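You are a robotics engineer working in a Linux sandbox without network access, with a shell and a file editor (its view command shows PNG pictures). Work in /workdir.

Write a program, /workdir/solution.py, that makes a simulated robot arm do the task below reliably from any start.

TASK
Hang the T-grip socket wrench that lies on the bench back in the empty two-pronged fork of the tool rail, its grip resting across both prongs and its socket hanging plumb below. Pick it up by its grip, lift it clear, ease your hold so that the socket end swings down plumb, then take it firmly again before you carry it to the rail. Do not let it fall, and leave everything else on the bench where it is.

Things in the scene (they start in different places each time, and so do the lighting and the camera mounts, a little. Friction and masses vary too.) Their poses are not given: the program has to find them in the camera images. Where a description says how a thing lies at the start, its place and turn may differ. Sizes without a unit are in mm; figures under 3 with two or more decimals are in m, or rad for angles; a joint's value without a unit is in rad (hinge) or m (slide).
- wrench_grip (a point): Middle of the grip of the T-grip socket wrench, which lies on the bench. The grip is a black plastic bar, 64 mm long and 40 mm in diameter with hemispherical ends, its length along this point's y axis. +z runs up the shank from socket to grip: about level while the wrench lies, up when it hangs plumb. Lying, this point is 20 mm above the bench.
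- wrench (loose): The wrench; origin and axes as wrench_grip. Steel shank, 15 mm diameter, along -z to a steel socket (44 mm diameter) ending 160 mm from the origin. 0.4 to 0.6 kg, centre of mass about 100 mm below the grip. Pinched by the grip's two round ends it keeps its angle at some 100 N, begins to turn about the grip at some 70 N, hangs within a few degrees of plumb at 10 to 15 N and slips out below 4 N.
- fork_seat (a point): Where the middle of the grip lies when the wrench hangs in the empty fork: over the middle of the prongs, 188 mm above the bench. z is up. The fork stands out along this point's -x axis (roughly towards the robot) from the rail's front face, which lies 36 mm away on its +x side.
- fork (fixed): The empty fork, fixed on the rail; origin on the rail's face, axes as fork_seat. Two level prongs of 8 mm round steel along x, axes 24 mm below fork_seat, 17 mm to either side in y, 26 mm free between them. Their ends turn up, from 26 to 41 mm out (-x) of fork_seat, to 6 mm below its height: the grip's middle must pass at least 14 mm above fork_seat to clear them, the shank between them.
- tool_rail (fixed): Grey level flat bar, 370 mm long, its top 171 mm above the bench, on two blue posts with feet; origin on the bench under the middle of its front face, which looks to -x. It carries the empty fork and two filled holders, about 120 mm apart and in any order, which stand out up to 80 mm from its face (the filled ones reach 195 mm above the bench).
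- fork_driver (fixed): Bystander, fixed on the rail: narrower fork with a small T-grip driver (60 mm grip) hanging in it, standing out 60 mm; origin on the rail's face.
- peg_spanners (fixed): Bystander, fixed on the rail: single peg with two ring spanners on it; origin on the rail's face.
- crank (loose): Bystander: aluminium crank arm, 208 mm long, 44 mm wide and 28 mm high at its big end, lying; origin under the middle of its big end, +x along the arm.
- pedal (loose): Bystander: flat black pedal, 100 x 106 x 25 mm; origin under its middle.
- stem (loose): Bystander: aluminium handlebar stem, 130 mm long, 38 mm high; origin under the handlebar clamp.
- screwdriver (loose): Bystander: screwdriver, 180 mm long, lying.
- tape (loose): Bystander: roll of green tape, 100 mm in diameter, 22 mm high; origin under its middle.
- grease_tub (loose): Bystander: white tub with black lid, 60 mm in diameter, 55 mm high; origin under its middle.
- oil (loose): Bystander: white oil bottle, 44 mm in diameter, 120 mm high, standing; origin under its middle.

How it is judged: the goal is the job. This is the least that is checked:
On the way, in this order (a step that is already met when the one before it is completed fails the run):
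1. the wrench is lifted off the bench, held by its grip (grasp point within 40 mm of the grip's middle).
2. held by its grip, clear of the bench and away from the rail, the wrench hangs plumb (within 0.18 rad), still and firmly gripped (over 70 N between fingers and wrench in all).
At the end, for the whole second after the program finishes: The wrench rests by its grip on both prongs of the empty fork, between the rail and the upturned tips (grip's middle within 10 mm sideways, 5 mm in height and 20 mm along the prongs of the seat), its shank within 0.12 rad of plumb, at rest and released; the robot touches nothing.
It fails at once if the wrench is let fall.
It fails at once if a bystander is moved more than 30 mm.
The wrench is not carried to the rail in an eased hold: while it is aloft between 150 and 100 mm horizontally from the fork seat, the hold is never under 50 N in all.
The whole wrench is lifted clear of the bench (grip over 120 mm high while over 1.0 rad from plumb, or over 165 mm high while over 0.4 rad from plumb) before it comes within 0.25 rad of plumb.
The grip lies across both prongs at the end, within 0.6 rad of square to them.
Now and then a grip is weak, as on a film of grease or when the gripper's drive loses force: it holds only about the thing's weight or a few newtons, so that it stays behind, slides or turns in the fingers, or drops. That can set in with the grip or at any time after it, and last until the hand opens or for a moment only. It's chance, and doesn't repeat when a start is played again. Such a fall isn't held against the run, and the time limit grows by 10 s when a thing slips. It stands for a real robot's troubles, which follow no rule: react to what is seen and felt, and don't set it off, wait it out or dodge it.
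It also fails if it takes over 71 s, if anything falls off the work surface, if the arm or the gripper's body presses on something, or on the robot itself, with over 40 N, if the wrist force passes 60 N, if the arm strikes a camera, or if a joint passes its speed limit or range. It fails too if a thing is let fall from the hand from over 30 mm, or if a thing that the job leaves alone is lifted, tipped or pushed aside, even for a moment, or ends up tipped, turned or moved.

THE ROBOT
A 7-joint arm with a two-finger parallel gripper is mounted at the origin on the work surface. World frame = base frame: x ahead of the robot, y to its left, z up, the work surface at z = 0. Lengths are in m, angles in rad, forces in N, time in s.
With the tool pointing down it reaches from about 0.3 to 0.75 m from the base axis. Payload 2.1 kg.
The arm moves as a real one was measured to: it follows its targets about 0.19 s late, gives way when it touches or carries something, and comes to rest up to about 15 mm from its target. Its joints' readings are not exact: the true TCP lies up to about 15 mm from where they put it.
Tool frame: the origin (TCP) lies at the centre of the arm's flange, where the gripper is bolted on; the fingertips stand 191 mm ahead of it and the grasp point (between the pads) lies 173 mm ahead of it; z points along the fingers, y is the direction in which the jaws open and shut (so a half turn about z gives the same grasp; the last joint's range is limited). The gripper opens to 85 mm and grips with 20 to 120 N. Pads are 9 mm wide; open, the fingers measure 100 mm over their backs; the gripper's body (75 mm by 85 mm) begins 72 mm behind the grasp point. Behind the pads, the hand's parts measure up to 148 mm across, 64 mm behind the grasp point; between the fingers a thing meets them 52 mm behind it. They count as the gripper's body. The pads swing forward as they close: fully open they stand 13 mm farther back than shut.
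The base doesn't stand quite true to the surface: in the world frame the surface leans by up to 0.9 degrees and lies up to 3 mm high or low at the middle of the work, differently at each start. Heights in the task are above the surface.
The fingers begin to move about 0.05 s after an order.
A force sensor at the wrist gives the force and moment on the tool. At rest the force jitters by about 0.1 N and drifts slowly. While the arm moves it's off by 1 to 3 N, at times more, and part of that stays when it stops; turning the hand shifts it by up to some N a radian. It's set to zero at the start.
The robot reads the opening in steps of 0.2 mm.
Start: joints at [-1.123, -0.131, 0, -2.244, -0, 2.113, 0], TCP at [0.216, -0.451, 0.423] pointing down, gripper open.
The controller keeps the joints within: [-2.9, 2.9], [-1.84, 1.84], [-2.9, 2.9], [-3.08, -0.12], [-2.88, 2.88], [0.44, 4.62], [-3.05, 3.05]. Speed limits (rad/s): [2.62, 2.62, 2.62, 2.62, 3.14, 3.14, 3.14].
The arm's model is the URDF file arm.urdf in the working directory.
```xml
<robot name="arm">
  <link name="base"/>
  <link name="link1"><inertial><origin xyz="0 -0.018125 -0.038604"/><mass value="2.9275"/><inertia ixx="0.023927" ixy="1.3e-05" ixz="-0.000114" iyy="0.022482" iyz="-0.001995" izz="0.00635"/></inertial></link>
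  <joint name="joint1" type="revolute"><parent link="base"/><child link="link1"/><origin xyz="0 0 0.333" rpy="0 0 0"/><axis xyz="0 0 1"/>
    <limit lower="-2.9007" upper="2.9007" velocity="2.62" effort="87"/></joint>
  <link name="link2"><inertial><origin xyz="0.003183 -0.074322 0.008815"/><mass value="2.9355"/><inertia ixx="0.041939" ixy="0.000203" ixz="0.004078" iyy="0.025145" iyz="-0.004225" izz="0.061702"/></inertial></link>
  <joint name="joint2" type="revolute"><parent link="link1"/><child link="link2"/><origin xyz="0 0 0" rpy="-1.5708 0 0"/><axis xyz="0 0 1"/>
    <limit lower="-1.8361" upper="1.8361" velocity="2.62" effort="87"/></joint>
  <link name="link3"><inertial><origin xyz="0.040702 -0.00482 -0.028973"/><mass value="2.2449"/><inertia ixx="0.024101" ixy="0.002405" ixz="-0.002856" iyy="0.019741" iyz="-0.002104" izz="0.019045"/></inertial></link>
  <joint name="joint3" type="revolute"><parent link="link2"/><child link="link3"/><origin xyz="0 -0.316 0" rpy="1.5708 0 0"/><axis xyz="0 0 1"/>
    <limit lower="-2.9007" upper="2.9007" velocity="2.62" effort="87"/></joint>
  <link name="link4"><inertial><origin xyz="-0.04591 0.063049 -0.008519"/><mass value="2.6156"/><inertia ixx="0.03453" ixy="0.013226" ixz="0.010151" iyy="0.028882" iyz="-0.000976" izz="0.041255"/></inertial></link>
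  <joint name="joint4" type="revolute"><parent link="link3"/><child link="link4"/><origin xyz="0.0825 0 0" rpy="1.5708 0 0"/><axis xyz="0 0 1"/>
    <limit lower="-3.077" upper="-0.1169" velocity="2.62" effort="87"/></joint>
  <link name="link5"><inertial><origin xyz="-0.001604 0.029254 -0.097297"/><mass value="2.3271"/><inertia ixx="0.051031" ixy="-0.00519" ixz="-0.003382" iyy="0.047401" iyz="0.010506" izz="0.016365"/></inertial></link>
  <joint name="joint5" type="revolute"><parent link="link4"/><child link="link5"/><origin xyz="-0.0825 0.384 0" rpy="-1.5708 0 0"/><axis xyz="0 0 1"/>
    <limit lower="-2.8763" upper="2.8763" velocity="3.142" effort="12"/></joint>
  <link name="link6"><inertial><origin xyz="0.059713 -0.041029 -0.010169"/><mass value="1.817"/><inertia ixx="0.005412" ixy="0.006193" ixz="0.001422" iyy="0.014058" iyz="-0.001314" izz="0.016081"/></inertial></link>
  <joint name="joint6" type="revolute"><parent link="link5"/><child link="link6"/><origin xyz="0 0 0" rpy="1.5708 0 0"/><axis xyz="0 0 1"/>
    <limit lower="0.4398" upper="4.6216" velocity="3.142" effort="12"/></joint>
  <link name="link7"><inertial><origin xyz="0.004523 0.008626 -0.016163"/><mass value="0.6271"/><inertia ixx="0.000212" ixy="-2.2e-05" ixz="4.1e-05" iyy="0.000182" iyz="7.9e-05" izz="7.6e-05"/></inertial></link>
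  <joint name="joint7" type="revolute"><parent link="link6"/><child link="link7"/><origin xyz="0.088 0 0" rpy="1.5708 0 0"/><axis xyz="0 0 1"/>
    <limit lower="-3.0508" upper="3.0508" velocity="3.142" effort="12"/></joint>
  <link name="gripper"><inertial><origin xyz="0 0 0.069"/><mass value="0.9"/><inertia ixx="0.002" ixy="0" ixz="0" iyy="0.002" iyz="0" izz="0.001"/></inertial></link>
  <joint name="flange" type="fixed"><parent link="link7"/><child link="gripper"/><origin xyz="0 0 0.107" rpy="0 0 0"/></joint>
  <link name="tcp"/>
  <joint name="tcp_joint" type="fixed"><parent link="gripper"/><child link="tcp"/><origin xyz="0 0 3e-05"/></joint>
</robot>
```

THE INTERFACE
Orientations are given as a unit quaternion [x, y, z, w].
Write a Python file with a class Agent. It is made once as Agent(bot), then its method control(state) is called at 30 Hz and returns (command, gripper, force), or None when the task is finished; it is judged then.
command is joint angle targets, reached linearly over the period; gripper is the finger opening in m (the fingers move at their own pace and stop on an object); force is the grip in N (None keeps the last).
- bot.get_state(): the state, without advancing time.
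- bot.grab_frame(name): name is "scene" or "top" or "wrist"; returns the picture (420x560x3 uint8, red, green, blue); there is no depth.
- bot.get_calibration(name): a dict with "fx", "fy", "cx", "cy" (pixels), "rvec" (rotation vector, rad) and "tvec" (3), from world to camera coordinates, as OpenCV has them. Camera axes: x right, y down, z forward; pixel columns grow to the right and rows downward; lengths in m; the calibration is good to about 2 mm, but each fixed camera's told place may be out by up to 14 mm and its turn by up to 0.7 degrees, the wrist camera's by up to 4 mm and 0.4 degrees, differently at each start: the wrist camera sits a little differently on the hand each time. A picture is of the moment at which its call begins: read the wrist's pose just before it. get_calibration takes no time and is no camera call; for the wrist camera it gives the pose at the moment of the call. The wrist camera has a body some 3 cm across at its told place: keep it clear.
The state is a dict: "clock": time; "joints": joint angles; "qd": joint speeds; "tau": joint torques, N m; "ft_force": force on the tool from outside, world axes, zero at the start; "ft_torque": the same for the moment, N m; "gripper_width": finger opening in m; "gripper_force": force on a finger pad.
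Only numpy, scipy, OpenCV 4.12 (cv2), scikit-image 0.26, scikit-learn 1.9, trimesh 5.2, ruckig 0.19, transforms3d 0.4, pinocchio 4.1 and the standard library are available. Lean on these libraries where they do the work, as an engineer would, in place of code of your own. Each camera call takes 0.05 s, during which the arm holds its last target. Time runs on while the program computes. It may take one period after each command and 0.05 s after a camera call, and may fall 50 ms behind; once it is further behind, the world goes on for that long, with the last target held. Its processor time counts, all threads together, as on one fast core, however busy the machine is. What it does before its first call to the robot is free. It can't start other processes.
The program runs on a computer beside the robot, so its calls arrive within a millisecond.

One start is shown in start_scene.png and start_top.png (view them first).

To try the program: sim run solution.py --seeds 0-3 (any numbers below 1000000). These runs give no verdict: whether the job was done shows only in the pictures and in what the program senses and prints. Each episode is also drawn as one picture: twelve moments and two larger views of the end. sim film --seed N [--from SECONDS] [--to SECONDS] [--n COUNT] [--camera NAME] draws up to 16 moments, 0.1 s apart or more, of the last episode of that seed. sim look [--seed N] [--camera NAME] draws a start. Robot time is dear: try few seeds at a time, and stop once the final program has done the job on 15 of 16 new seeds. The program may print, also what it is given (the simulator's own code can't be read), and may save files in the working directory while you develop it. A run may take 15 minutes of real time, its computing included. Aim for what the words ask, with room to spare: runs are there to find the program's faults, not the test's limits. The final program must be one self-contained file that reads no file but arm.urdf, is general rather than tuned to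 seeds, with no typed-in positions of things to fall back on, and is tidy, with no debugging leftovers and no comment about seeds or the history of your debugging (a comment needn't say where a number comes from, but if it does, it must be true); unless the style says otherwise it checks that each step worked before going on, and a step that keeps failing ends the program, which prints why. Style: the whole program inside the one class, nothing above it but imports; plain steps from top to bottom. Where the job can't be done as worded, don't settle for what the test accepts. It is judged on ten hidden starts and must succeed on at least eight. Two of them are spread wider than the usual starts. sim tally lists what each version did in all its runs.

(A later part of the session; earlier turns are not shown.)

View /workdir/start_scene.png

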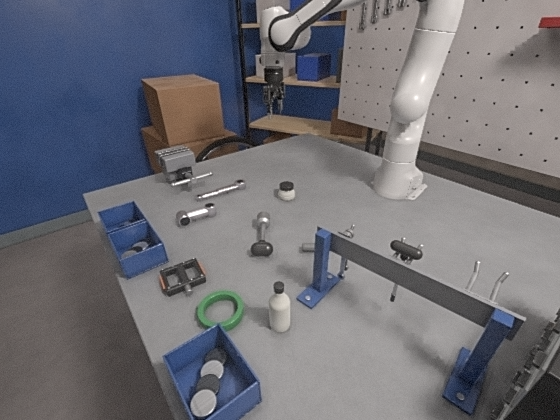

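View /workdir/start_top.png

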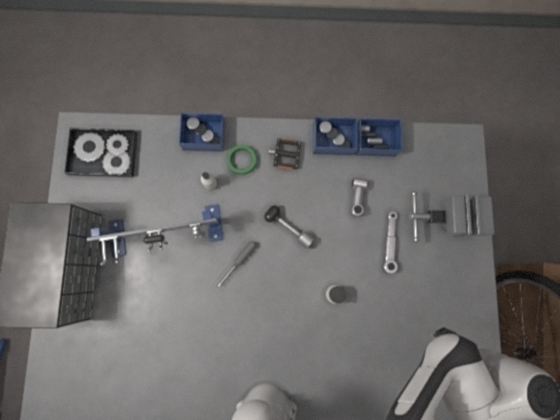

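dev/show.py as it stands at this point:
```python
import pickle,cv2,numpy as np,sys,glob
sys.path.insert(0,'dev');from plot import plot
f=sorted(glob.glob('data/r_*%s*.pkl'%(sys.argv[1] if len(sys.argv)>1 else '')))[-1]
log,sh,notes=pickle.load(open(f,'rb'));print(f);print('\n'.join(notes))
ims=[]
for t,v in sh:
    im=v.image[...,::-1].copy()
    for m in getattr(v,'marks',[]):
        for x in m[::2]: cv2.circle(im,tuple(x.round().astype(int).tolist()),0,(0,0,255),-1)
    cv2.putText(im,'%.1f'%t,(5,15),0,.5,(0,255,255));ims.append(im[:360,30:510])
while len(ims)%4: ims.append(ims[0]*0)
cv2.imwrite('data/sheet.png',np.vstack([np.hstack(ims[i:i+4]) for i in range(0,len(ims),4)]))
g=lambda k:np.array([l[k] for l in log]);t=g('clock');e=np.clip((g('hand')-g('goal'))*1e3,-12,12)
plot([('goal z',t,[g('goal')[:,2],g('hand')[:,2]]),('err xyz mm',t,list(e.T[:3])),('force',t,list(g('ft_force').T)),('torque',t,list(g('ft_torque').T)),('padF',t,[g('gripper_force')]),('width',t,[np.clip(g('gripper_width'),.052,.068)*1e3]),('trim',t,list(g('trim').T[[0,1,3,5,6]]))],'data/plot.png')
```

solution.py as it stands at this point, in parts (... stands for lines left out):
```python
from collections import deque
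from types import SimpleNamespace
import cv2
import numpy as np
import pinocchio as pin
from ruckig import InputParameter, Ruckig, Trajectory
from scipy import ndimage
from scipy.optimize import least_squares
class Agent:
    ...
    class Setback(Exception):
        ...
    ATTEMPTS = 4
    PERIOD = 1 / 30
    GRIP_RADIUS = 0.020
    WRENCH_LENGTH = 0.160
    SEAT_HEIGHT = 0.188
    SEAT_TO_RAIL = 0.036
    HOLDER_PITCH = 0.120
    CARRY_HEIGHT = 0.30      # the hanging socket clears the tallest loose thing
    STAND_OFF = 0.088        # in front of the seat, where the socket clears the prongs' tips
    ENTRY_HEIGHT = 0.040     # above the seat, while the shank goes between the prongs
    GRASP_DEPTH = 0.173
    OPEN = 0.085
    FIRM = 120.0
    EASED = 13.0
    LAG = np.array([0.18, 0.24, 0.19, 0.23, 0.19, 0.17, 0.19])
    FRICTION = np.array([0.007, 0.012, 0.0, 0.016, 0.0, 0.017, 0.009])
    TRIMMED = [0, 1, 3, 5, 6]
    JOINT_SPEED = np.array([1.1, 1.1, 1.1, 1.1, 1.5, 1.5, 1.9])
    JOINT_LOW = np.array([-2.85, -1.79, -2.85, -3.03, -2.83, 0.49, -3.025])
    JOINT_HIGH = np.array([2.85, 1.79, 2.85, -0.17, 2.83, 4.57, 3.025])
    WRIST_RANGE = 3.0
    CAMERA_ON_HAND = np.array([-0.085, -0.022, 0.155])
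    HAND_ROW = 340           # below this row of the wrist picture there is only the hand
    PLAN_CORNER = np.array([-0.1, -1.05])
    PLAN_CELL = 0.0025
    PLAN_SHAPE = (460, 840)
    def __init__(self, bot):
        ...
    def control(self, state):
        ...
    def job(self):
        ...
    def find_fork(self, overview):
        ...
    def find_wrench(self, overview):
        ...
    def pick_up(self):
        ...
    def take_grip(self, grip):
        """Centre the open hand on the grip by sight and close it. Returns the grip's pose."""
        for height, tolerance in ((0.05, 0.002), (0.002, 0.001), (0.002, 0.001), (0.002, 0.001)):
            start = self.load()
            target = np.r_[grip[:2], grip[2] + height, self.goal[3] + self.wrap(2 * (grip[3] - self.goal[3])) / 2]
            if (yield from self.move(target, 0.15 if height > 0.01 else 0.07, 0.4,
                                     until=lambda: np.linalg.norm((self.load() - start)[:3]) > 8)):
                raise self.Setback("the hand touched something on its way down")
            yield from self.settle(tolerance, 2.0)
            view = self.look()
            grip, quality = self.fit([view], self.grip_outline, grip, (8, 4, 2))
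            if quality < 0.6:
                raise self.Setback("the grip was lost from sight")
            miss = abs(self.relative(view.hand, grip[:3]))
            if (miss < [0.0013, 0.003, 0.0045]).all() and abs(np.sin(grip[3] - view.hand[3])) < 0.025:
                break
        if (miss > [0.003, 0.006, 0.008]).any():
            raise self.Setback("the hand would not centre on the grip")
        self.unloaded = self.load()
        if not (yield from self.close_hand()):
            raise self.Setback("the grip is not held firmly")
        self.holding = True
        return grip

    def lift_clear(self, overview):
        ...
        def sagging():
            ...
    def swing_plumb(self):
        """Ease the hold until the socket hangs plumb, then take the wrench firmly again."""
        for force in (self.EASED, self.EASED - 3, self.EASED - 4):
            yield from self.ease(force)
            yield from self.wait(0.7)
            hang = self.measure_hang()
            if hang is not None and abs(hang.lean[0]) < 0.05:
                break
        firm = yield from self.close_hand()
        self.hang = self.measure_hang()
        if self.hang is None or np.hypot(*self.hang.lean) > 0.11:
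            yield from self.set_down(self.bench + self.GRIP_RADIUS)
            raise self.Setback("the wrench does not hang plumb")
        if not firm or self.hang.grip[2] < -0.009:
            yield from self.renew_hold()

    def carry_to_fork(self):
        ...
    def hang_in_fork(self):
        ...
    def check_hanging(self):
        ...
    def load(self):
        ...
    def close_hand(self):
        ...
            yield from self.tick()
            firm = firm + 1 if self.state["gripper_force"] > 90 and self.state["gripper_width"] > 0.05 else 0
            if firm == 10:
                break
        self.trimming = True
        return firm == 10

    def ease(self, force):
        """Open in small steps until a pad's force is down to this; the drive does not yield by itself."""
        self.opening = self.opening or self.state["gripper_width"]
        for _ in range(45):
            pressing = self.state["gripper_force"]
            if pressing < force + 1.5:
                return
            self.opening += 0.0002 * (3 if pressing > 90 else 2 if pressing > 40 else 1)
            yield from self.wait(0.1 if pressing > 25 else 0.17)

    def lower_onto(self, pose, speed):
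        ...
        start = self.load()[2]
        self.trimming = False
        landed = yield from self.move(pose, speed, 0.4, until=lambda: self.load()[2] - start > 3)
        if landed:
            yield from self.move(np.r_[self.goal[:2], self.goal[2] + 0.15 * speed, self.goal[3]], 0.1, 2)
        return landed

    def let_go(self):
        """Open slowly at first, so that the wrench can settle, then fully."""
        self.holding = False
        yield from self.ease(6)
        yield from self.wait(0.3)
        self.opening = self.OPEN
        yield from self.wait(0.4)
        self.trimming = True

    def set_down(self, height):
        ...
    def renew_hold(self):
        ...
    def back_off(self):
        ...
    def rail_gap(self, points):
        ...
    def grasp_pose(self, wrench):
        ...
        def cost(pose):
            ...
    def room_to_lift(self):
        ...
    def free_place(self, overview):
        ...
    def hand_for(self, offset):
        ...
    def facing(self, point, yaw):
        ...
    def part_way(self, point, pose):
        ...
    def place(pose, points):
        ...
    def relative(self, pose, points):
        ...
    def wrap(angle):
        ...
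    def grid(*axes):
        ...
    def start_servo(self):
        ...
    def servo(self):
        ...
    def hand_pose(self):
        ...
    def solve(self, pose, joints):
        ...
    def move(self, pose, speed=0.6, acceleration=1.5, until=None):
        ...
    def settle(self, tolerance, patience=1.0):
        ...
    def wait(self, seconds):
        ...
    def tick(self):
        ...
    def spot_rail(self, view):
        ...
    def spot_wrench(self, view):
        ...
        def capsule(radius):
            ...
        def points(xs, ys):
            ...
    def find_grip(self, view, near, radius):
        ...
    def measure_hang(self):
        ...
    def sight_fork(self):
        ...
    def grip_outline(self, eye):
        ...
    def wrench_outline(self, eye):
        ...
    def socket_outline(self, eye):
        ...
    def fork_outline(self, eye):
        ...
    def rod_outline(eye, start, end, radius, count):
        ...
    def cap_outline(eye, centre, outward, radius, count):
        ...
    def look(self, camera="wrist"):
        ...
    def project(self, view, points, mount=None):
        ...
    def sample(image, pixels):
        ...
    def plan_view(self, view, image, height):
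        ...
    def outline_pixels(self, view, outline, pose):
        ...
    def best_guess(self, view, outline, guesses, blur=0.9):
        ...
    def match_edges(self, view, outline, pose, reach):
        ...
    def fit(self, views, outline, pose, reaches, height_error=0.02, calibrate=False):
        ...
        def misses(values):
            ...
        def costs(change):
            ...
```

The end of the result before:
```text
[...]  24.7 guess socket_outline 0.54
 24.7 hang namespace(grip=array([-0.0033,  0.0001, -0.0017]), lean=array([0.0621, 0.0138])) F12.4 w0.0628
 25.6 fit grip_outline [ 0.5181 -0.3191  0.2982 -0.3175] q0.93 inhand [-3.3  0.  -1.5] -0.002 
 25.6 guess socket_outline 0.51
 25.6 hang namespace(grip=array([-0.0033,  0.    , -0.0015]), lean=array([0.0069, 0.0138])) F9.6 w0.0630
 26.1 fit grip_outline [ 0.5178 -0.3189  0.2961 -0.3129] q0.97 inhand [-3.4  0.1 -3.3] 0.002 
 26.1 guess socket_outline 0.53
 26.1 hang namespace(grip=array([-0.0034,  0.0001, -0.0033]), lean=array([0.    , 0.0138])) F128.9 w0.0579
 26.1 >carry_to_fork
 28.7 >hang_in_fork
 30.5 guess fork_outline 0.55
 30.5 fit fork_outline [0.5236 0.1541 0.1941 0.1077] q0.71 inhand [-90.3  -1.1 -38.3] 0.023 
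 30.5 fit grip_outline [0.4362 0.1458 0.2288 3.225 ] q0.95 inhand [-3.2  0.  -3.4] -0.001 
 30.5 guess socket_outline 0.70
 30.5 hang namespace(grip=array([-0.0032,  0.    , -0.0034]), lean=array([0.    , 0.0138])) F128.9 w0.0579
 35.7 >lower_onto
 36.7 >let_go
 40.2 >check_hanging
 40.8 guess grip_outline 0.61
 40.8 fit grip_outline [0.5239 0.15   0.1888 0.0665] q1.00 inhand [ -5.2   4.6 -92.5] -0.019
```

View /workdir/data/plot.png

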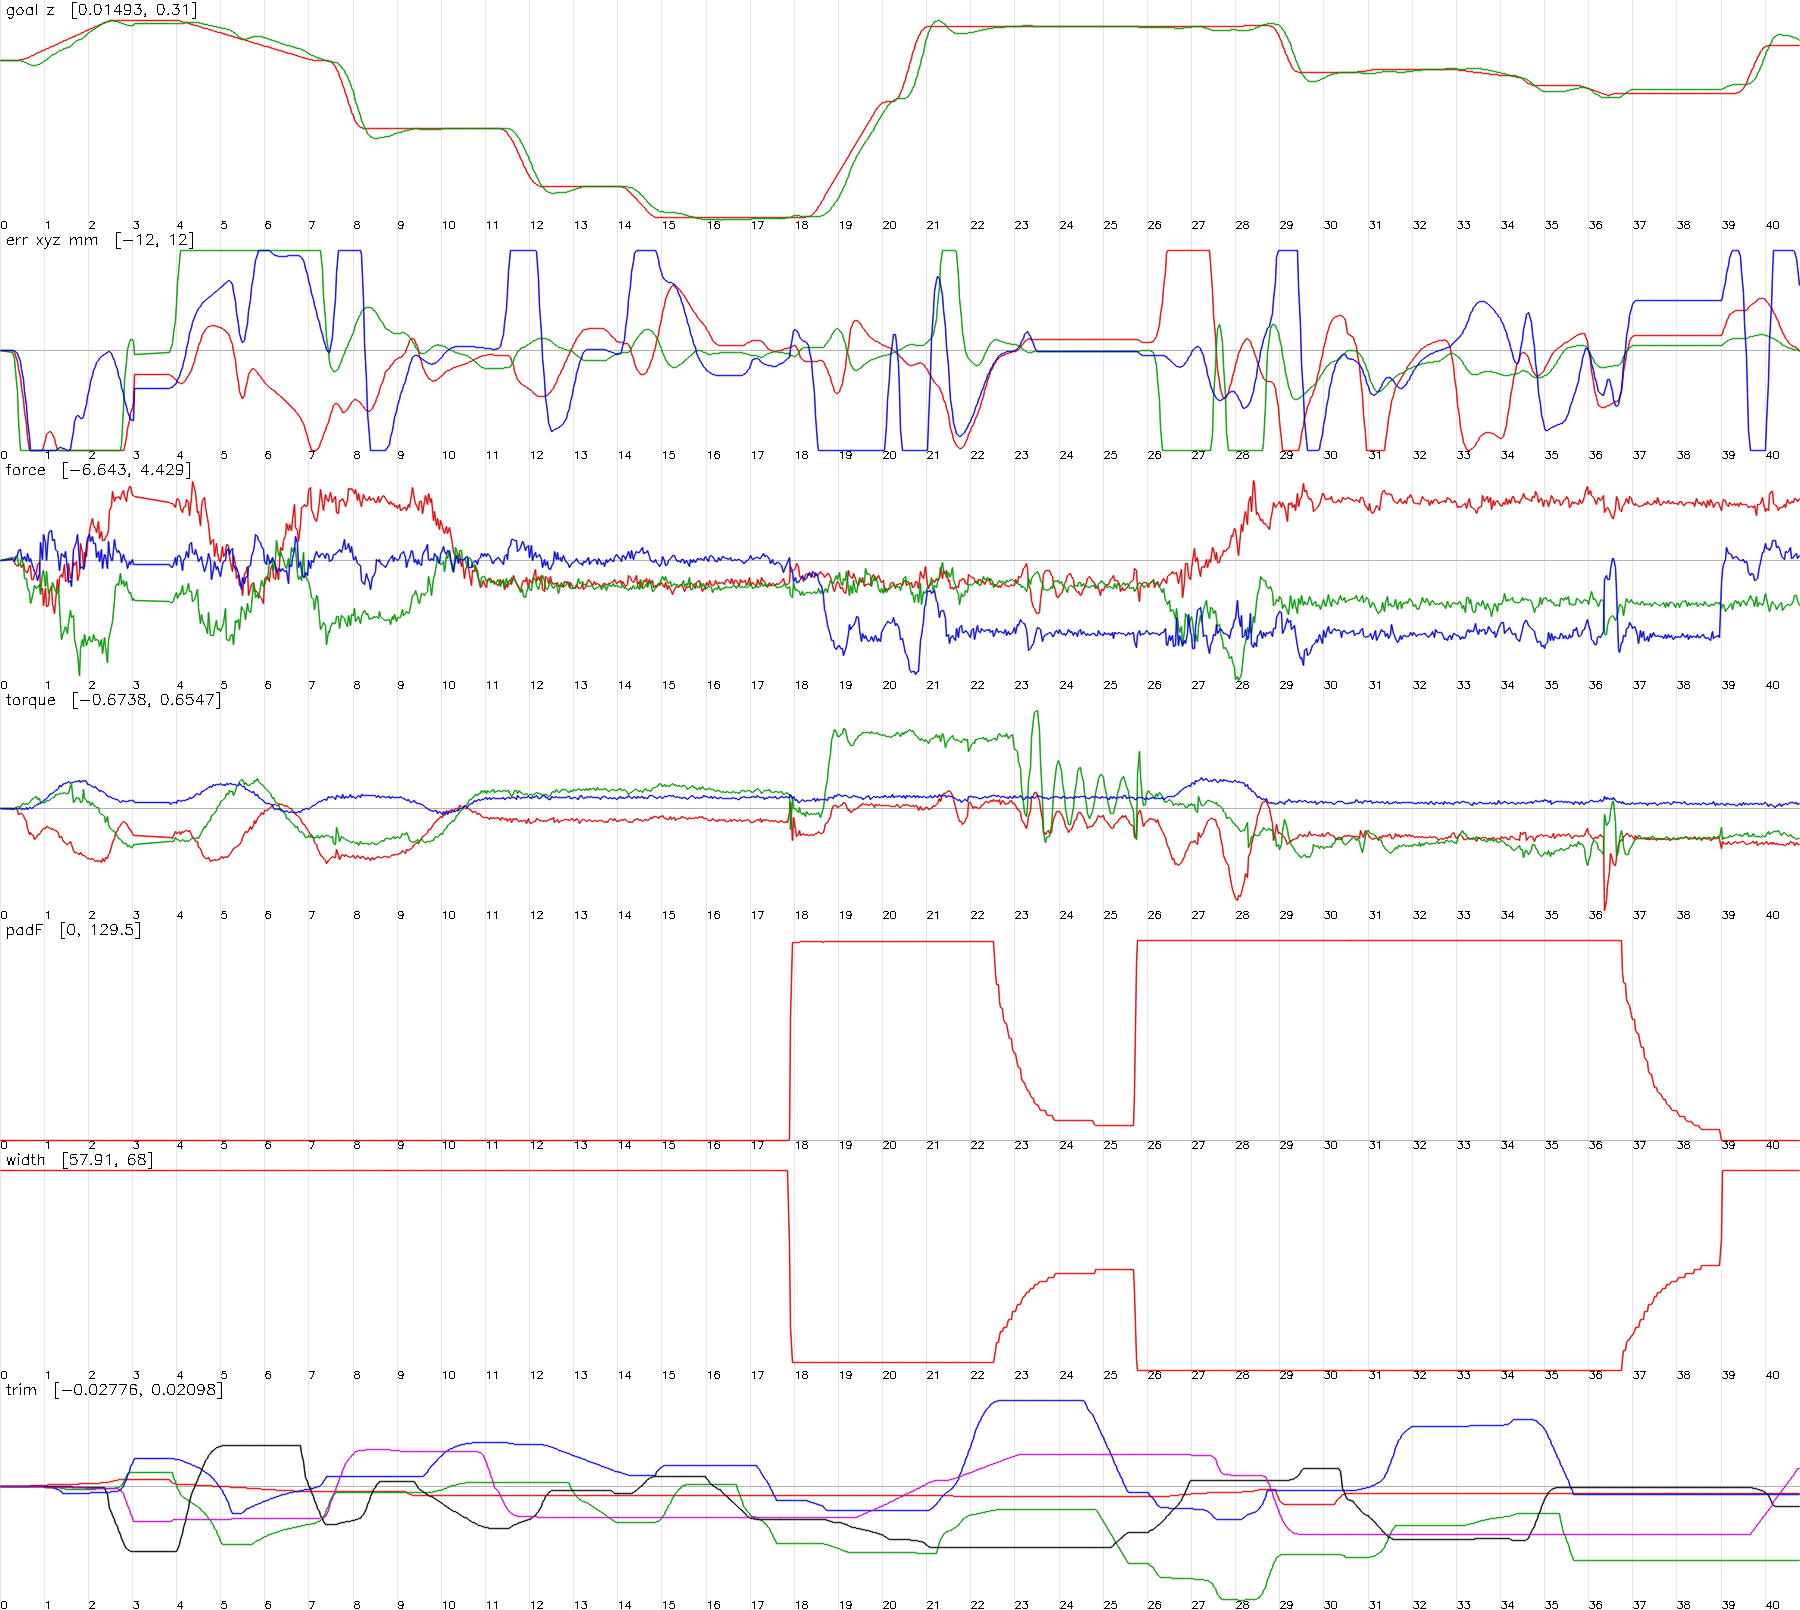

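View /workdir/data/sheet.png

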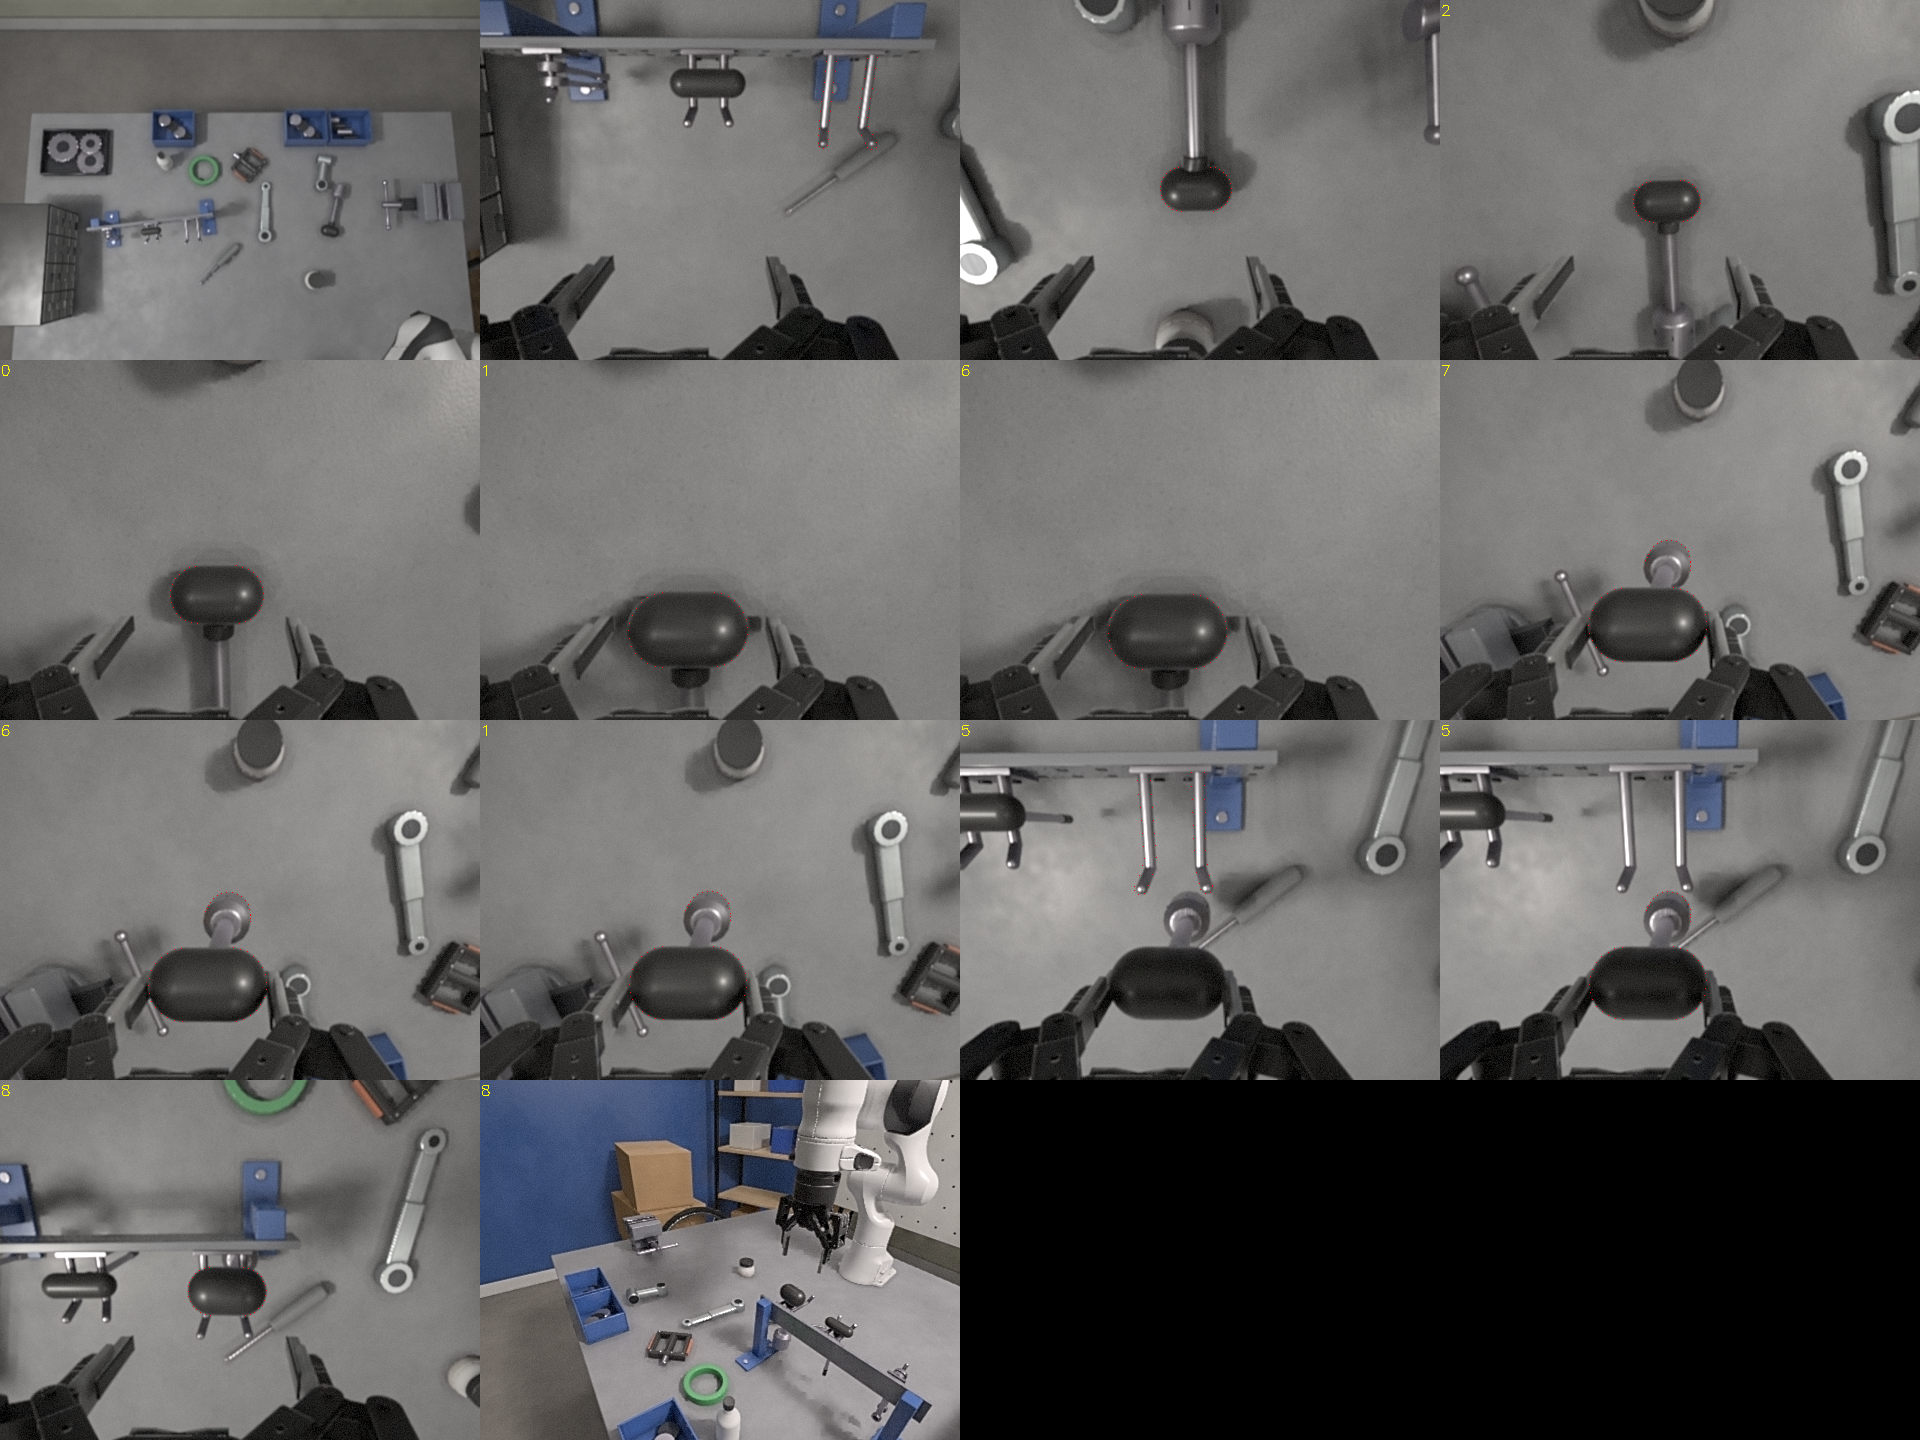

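```bash
cd /workdir; cat > dev/ed.py <<'E'
s=open('/workdir/solution.py').read()
def rep(a,b):
    global s
    assert s.count(a)==1,(s.count(a),a)
    s=s.replace(a,b)
def between(a,b,new):
    global s
    i=s.index(a);j=s.index(b,i);s=s[:i]+new+s[j:]
def save(): open('/workdir/solution.py','w').write(s)
E
python - <<'E'
exec(open('dev/ed.py').read())
between("    def ease(self","    def let_go",'''    def ease(self, force, pace):
        """Open a step every pace seconds until a pad's force is down to this; the drive never yields by itself."""
        self.opening = self.opening or self.state["gripper_width"]
        for _ in range(40):
            pressing = self.state["gripper_force"]
            if pressing < force + 1.5:
                return
            self.opening += 0.0006 if pressing > 80 else 0.0002
            yield from self.wait(0.1 if pressing > 80 else pace)

    def wait_still(self, patience):
        """Wait until the wrist feels no swinging. Returns whether that happened."""
        moments = deque(maxlen=14)
        for _ in range(round(patience / self.PERIOD)):
            yield from self.tick()
            moments.append(self.load()[3:5])
            if len(moments) == 14 and np.linalg.norm(np.std(moments, axis=0)) < 0.015:
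                return True
        return False

    def lower_onto(self, pose, speed):
        """Go down towards pose until something carries the wrench's weight. Returns whether it does."""
        start = self.load()[2]

        def carried():
            return self.load()[2] - start > 3

        for _ in range(3):
            yield from self.move(pose, speed, 0.4, until=carried)
            self.trimming = False
            yield from self.wait(0.3)
            if carried():
                return True
        self.trimming = True
        return False

''')
rep("yield from self.ease(6)","yield from self.ease(8, 0.07)")
rep('''            yield from self.ease(force)
            yield from self.wait(0.7)
''','''            yield from self.ease(force, 0.2)
            yield from self.wait_still(2.5)
''')
rep("((0.05, 0.002), (0.002","((0.05, 0.004), (0.002")
save()
E
cat > dev/dbg2.py <<'E'
exec(open('dev/dbg.py').read())
B2=Agent
class Agent(B2):
    def grip(s):
        v=s.look(); s.fit([v],s.grip_outline,v.hand,(10,5,2),.005)
    def close_hand(s):
        r=yield from super().close_hand(); s.grip(); return r
    def ease(s,*a):
        s.grip(); yield from super().ease(*a); s.grip()
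    def check_hanging(s):
        yield from super().check_hanging()
        s.fr=[]
        for i in range(24):
            s.fr.append((s.bot.grab_frame('scene'),s.bot.grab_frame('wrist'))); yield
        pickle.dump(s.fr,open('data/fr.pkl','wb'))
E
sim run dev/dbg2.py --seeds 6; python dev/show.py
```

View /workdir/data/plot.png

View /workdir/data/sheet.png

```text
seed 6: ran (70.49 s, 1.79 s of it while the program computed)
  peaks (forces smoothed over 0.04 s; joint_speed as a share of its limit): {'wrist_N': 26.47, 'joint_speed': 0.55}
  printed:
    Attempt 1 failed at 18.5 s: the hand would not centre on the grip.
    Attempt 2 failed at 37.0 s: the hand would not centre on the grip.
    Attempt 3 failed at 65.5 s: the wrench slipped out of the fingers.
    TAG 1799219465_9234
seed 6 drawn, picture: /workdir/pics/film_9_6.png
1 run
data/r_1799219465_9234.pkl
  0.0 >find_fork
  3.2 guess fork_outline 0.38
  3.2 fit fork_outline [0.6121 0.1227 0.1948 0.1058] q0.63 inhand [-105.5  126.9 -109.4] -0.055 
  3.2 >find_wrench
  7.7 guess grip_outline 0.62
  7.7 fit grip_outline [ 0.5666 -0.4315  0.028   2.2365] q1.00 inhand [   9.4   -4.1 -107.8] 0.078 
  8.9 fit grip_outline [ 0.5629 -0.4293  0.0278  2.2412] q1.00 inhand [  -3.     2.  -119.5] 0.012 [-3.8984 -1.9228]
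  8.9 >pick_up
 10.9 fit grip_outline [ 0.5628 -0.4285  0.0295  2.2483] q1.00 inhand [  0.1   0.7 -40.6] 0.008 
 14.0 fit grip_outline [ 0.5636 -0.4286  0.0301  2.2323] q0.98 inhand [5.8 1.3 3.5] -0.012 
 16.3 fit grip_outline [ 0.5637 -0.429   0.0301  2.2296] q0.98 inhand [ 4.5 -0.4  0.8] 0.000 
 18.5 fit grip_outline [ 0.5637 -0.4292  0.0303  2.2335] q1.00 inhand [ 3.8 -0.3  0.9] 0.013 
 18.5 >back_off
 22.9 >find_wrench
 26.2 guess grip_outline 0.64
 26.2 fit grip_outline [ 0.5629 -0.4292  0.0279  2.2478] q1.00 inhand [   3.2   -4.  -111.6] 0.090 
 27.6 fit grip_outline [ 0.5633 -0.4293  0.0274  2.2484] q1.00 inhand [  -2.9    2.3 -122. ] -0.003 [-3.7729 -1.5684]
 27.6 >pick_up
 29.3 fit grip_outline [ 0.5631 -0.4284  0.0291  2.2447] q1.00 inhand [ -2.   -0.5 -46.5] -0.006 
 32.4 fit grip_outline [ 0.5639 -0.4286  0.0301  2.2353] q1.00 inhand [5.3 0.5 2.7] -0.002 
 34.7 fit grip_outline [ 0.564  -0.4288  0.0301  2.2301] q1.00 inhand [5.2 0.5 2.4] -0.004 
 37.0 fit grip_outline [ 0.564  -0.4289  0.0303  2.2294] q1.00 inhand [4.5 0.5 2.5] 0.003 
 37.0 >back_off
 41.4 >find_wrench
 44.7 guess grip_outline 0.67
 44.7 fit grip_outline [ 0.5632 -0.4291  0.028   2.243 ] q0.98 inhand [   4.7   -4.3 -110.7] 0.085 
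 45.9 fit grip_outline [ 0.5633 -0.4275  0.0275  2.245 ] q0.98 inhand [  -1.9    4.7 -120.7] -0.000 [-5.2908 -0.4943]
 45.9 >pick_up
 48.0 fit grip_outline [ 0.5631 -0.4267  0.0293  2.2502] q0.97 inhand [  1.9  -0.1 -42.8] 0.005 
 51.1 fit grip_outline [ 0.5635 -0.4266  0.0298  2.2358] q0.98 inhand [ 3.7 -0.1 -1. ] -0.013 
 53.4 fit grip_outline [ 0.5636 -0.4269  0.03    2.2345] q0.98 inhand [ 2.6 -0.2 -1. ] 0.005 
 55.7 fit grip_outline [ 0.5636 -0.4269  0.0301  2.2376] q0.98 inhand [ 2.2 -0.1 -1. ] 0.011 
 56.3 fit grip_outline [ 0.5631 -0.4358  0.0305 -0.9397] q0.90 inhand [-1.1 -1.2 -6.9] -0.034 
 56.3 >lift_clear
 61.7 >swing_plumb
 61.7 fit grip_outline [ 0.3879 -0.3874  0.3051 -1.0802] q0.88 inhand [-1.4 -0.8 -5.8] -0.037 
 63.5 fit grip_outline [ 0.3755 -0.3778  0.3045 -0.8628] q0.37 inhand [-1.  -2.8  4.8] 0.180 
 64.1 fit grip_outline [ 0.3773 -0.3744  0.3154 -1.1464] q0.18 inhand [-3.3  0.5  9.2] -0.103 
 64.1 hang None F0.0 w0.0604
 64.1 fit grip_outline [ 0.3773 -0.3746  0.3127 -1.0608] q0.20 inhand [-3.2  0.4  6.5] -0.018 
 64.1 fit grip_outline [ 0.3776 -0.3744  0.3153 -1.2038] q0.17 inhand [-3.1  0.7  9.1] -0.161 
 64.7 fit grip_outline [ 0.376  -0.3741  0.3077 -0.9696] q0.15 inhand [-4.2 -0.   6. ] 0.074 
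 64.7 hang None F0.0 w0.0604
 64.7 fit grip_outline [ 0.3756 -0.3736  0.307  -0.9467] q0.18 inhand [-4.7  0.   6. ] 0.097 
 64.7 fit grip_outline [ 0.3756 -0.3736  0.3058 -0.9568] q0.18 inhand [-4.9  0.1  5.3] 0.087 
 65.3 fit grip_outline [ 0.3772 -0.3755  0.3074 -1.0556] q0.15 inhand [-3.8  0.2  7.3] -0.011 
 65.3 hang None F0.0 w0.0604
 65.5 >back_off
 67.0 >find_wrench
```

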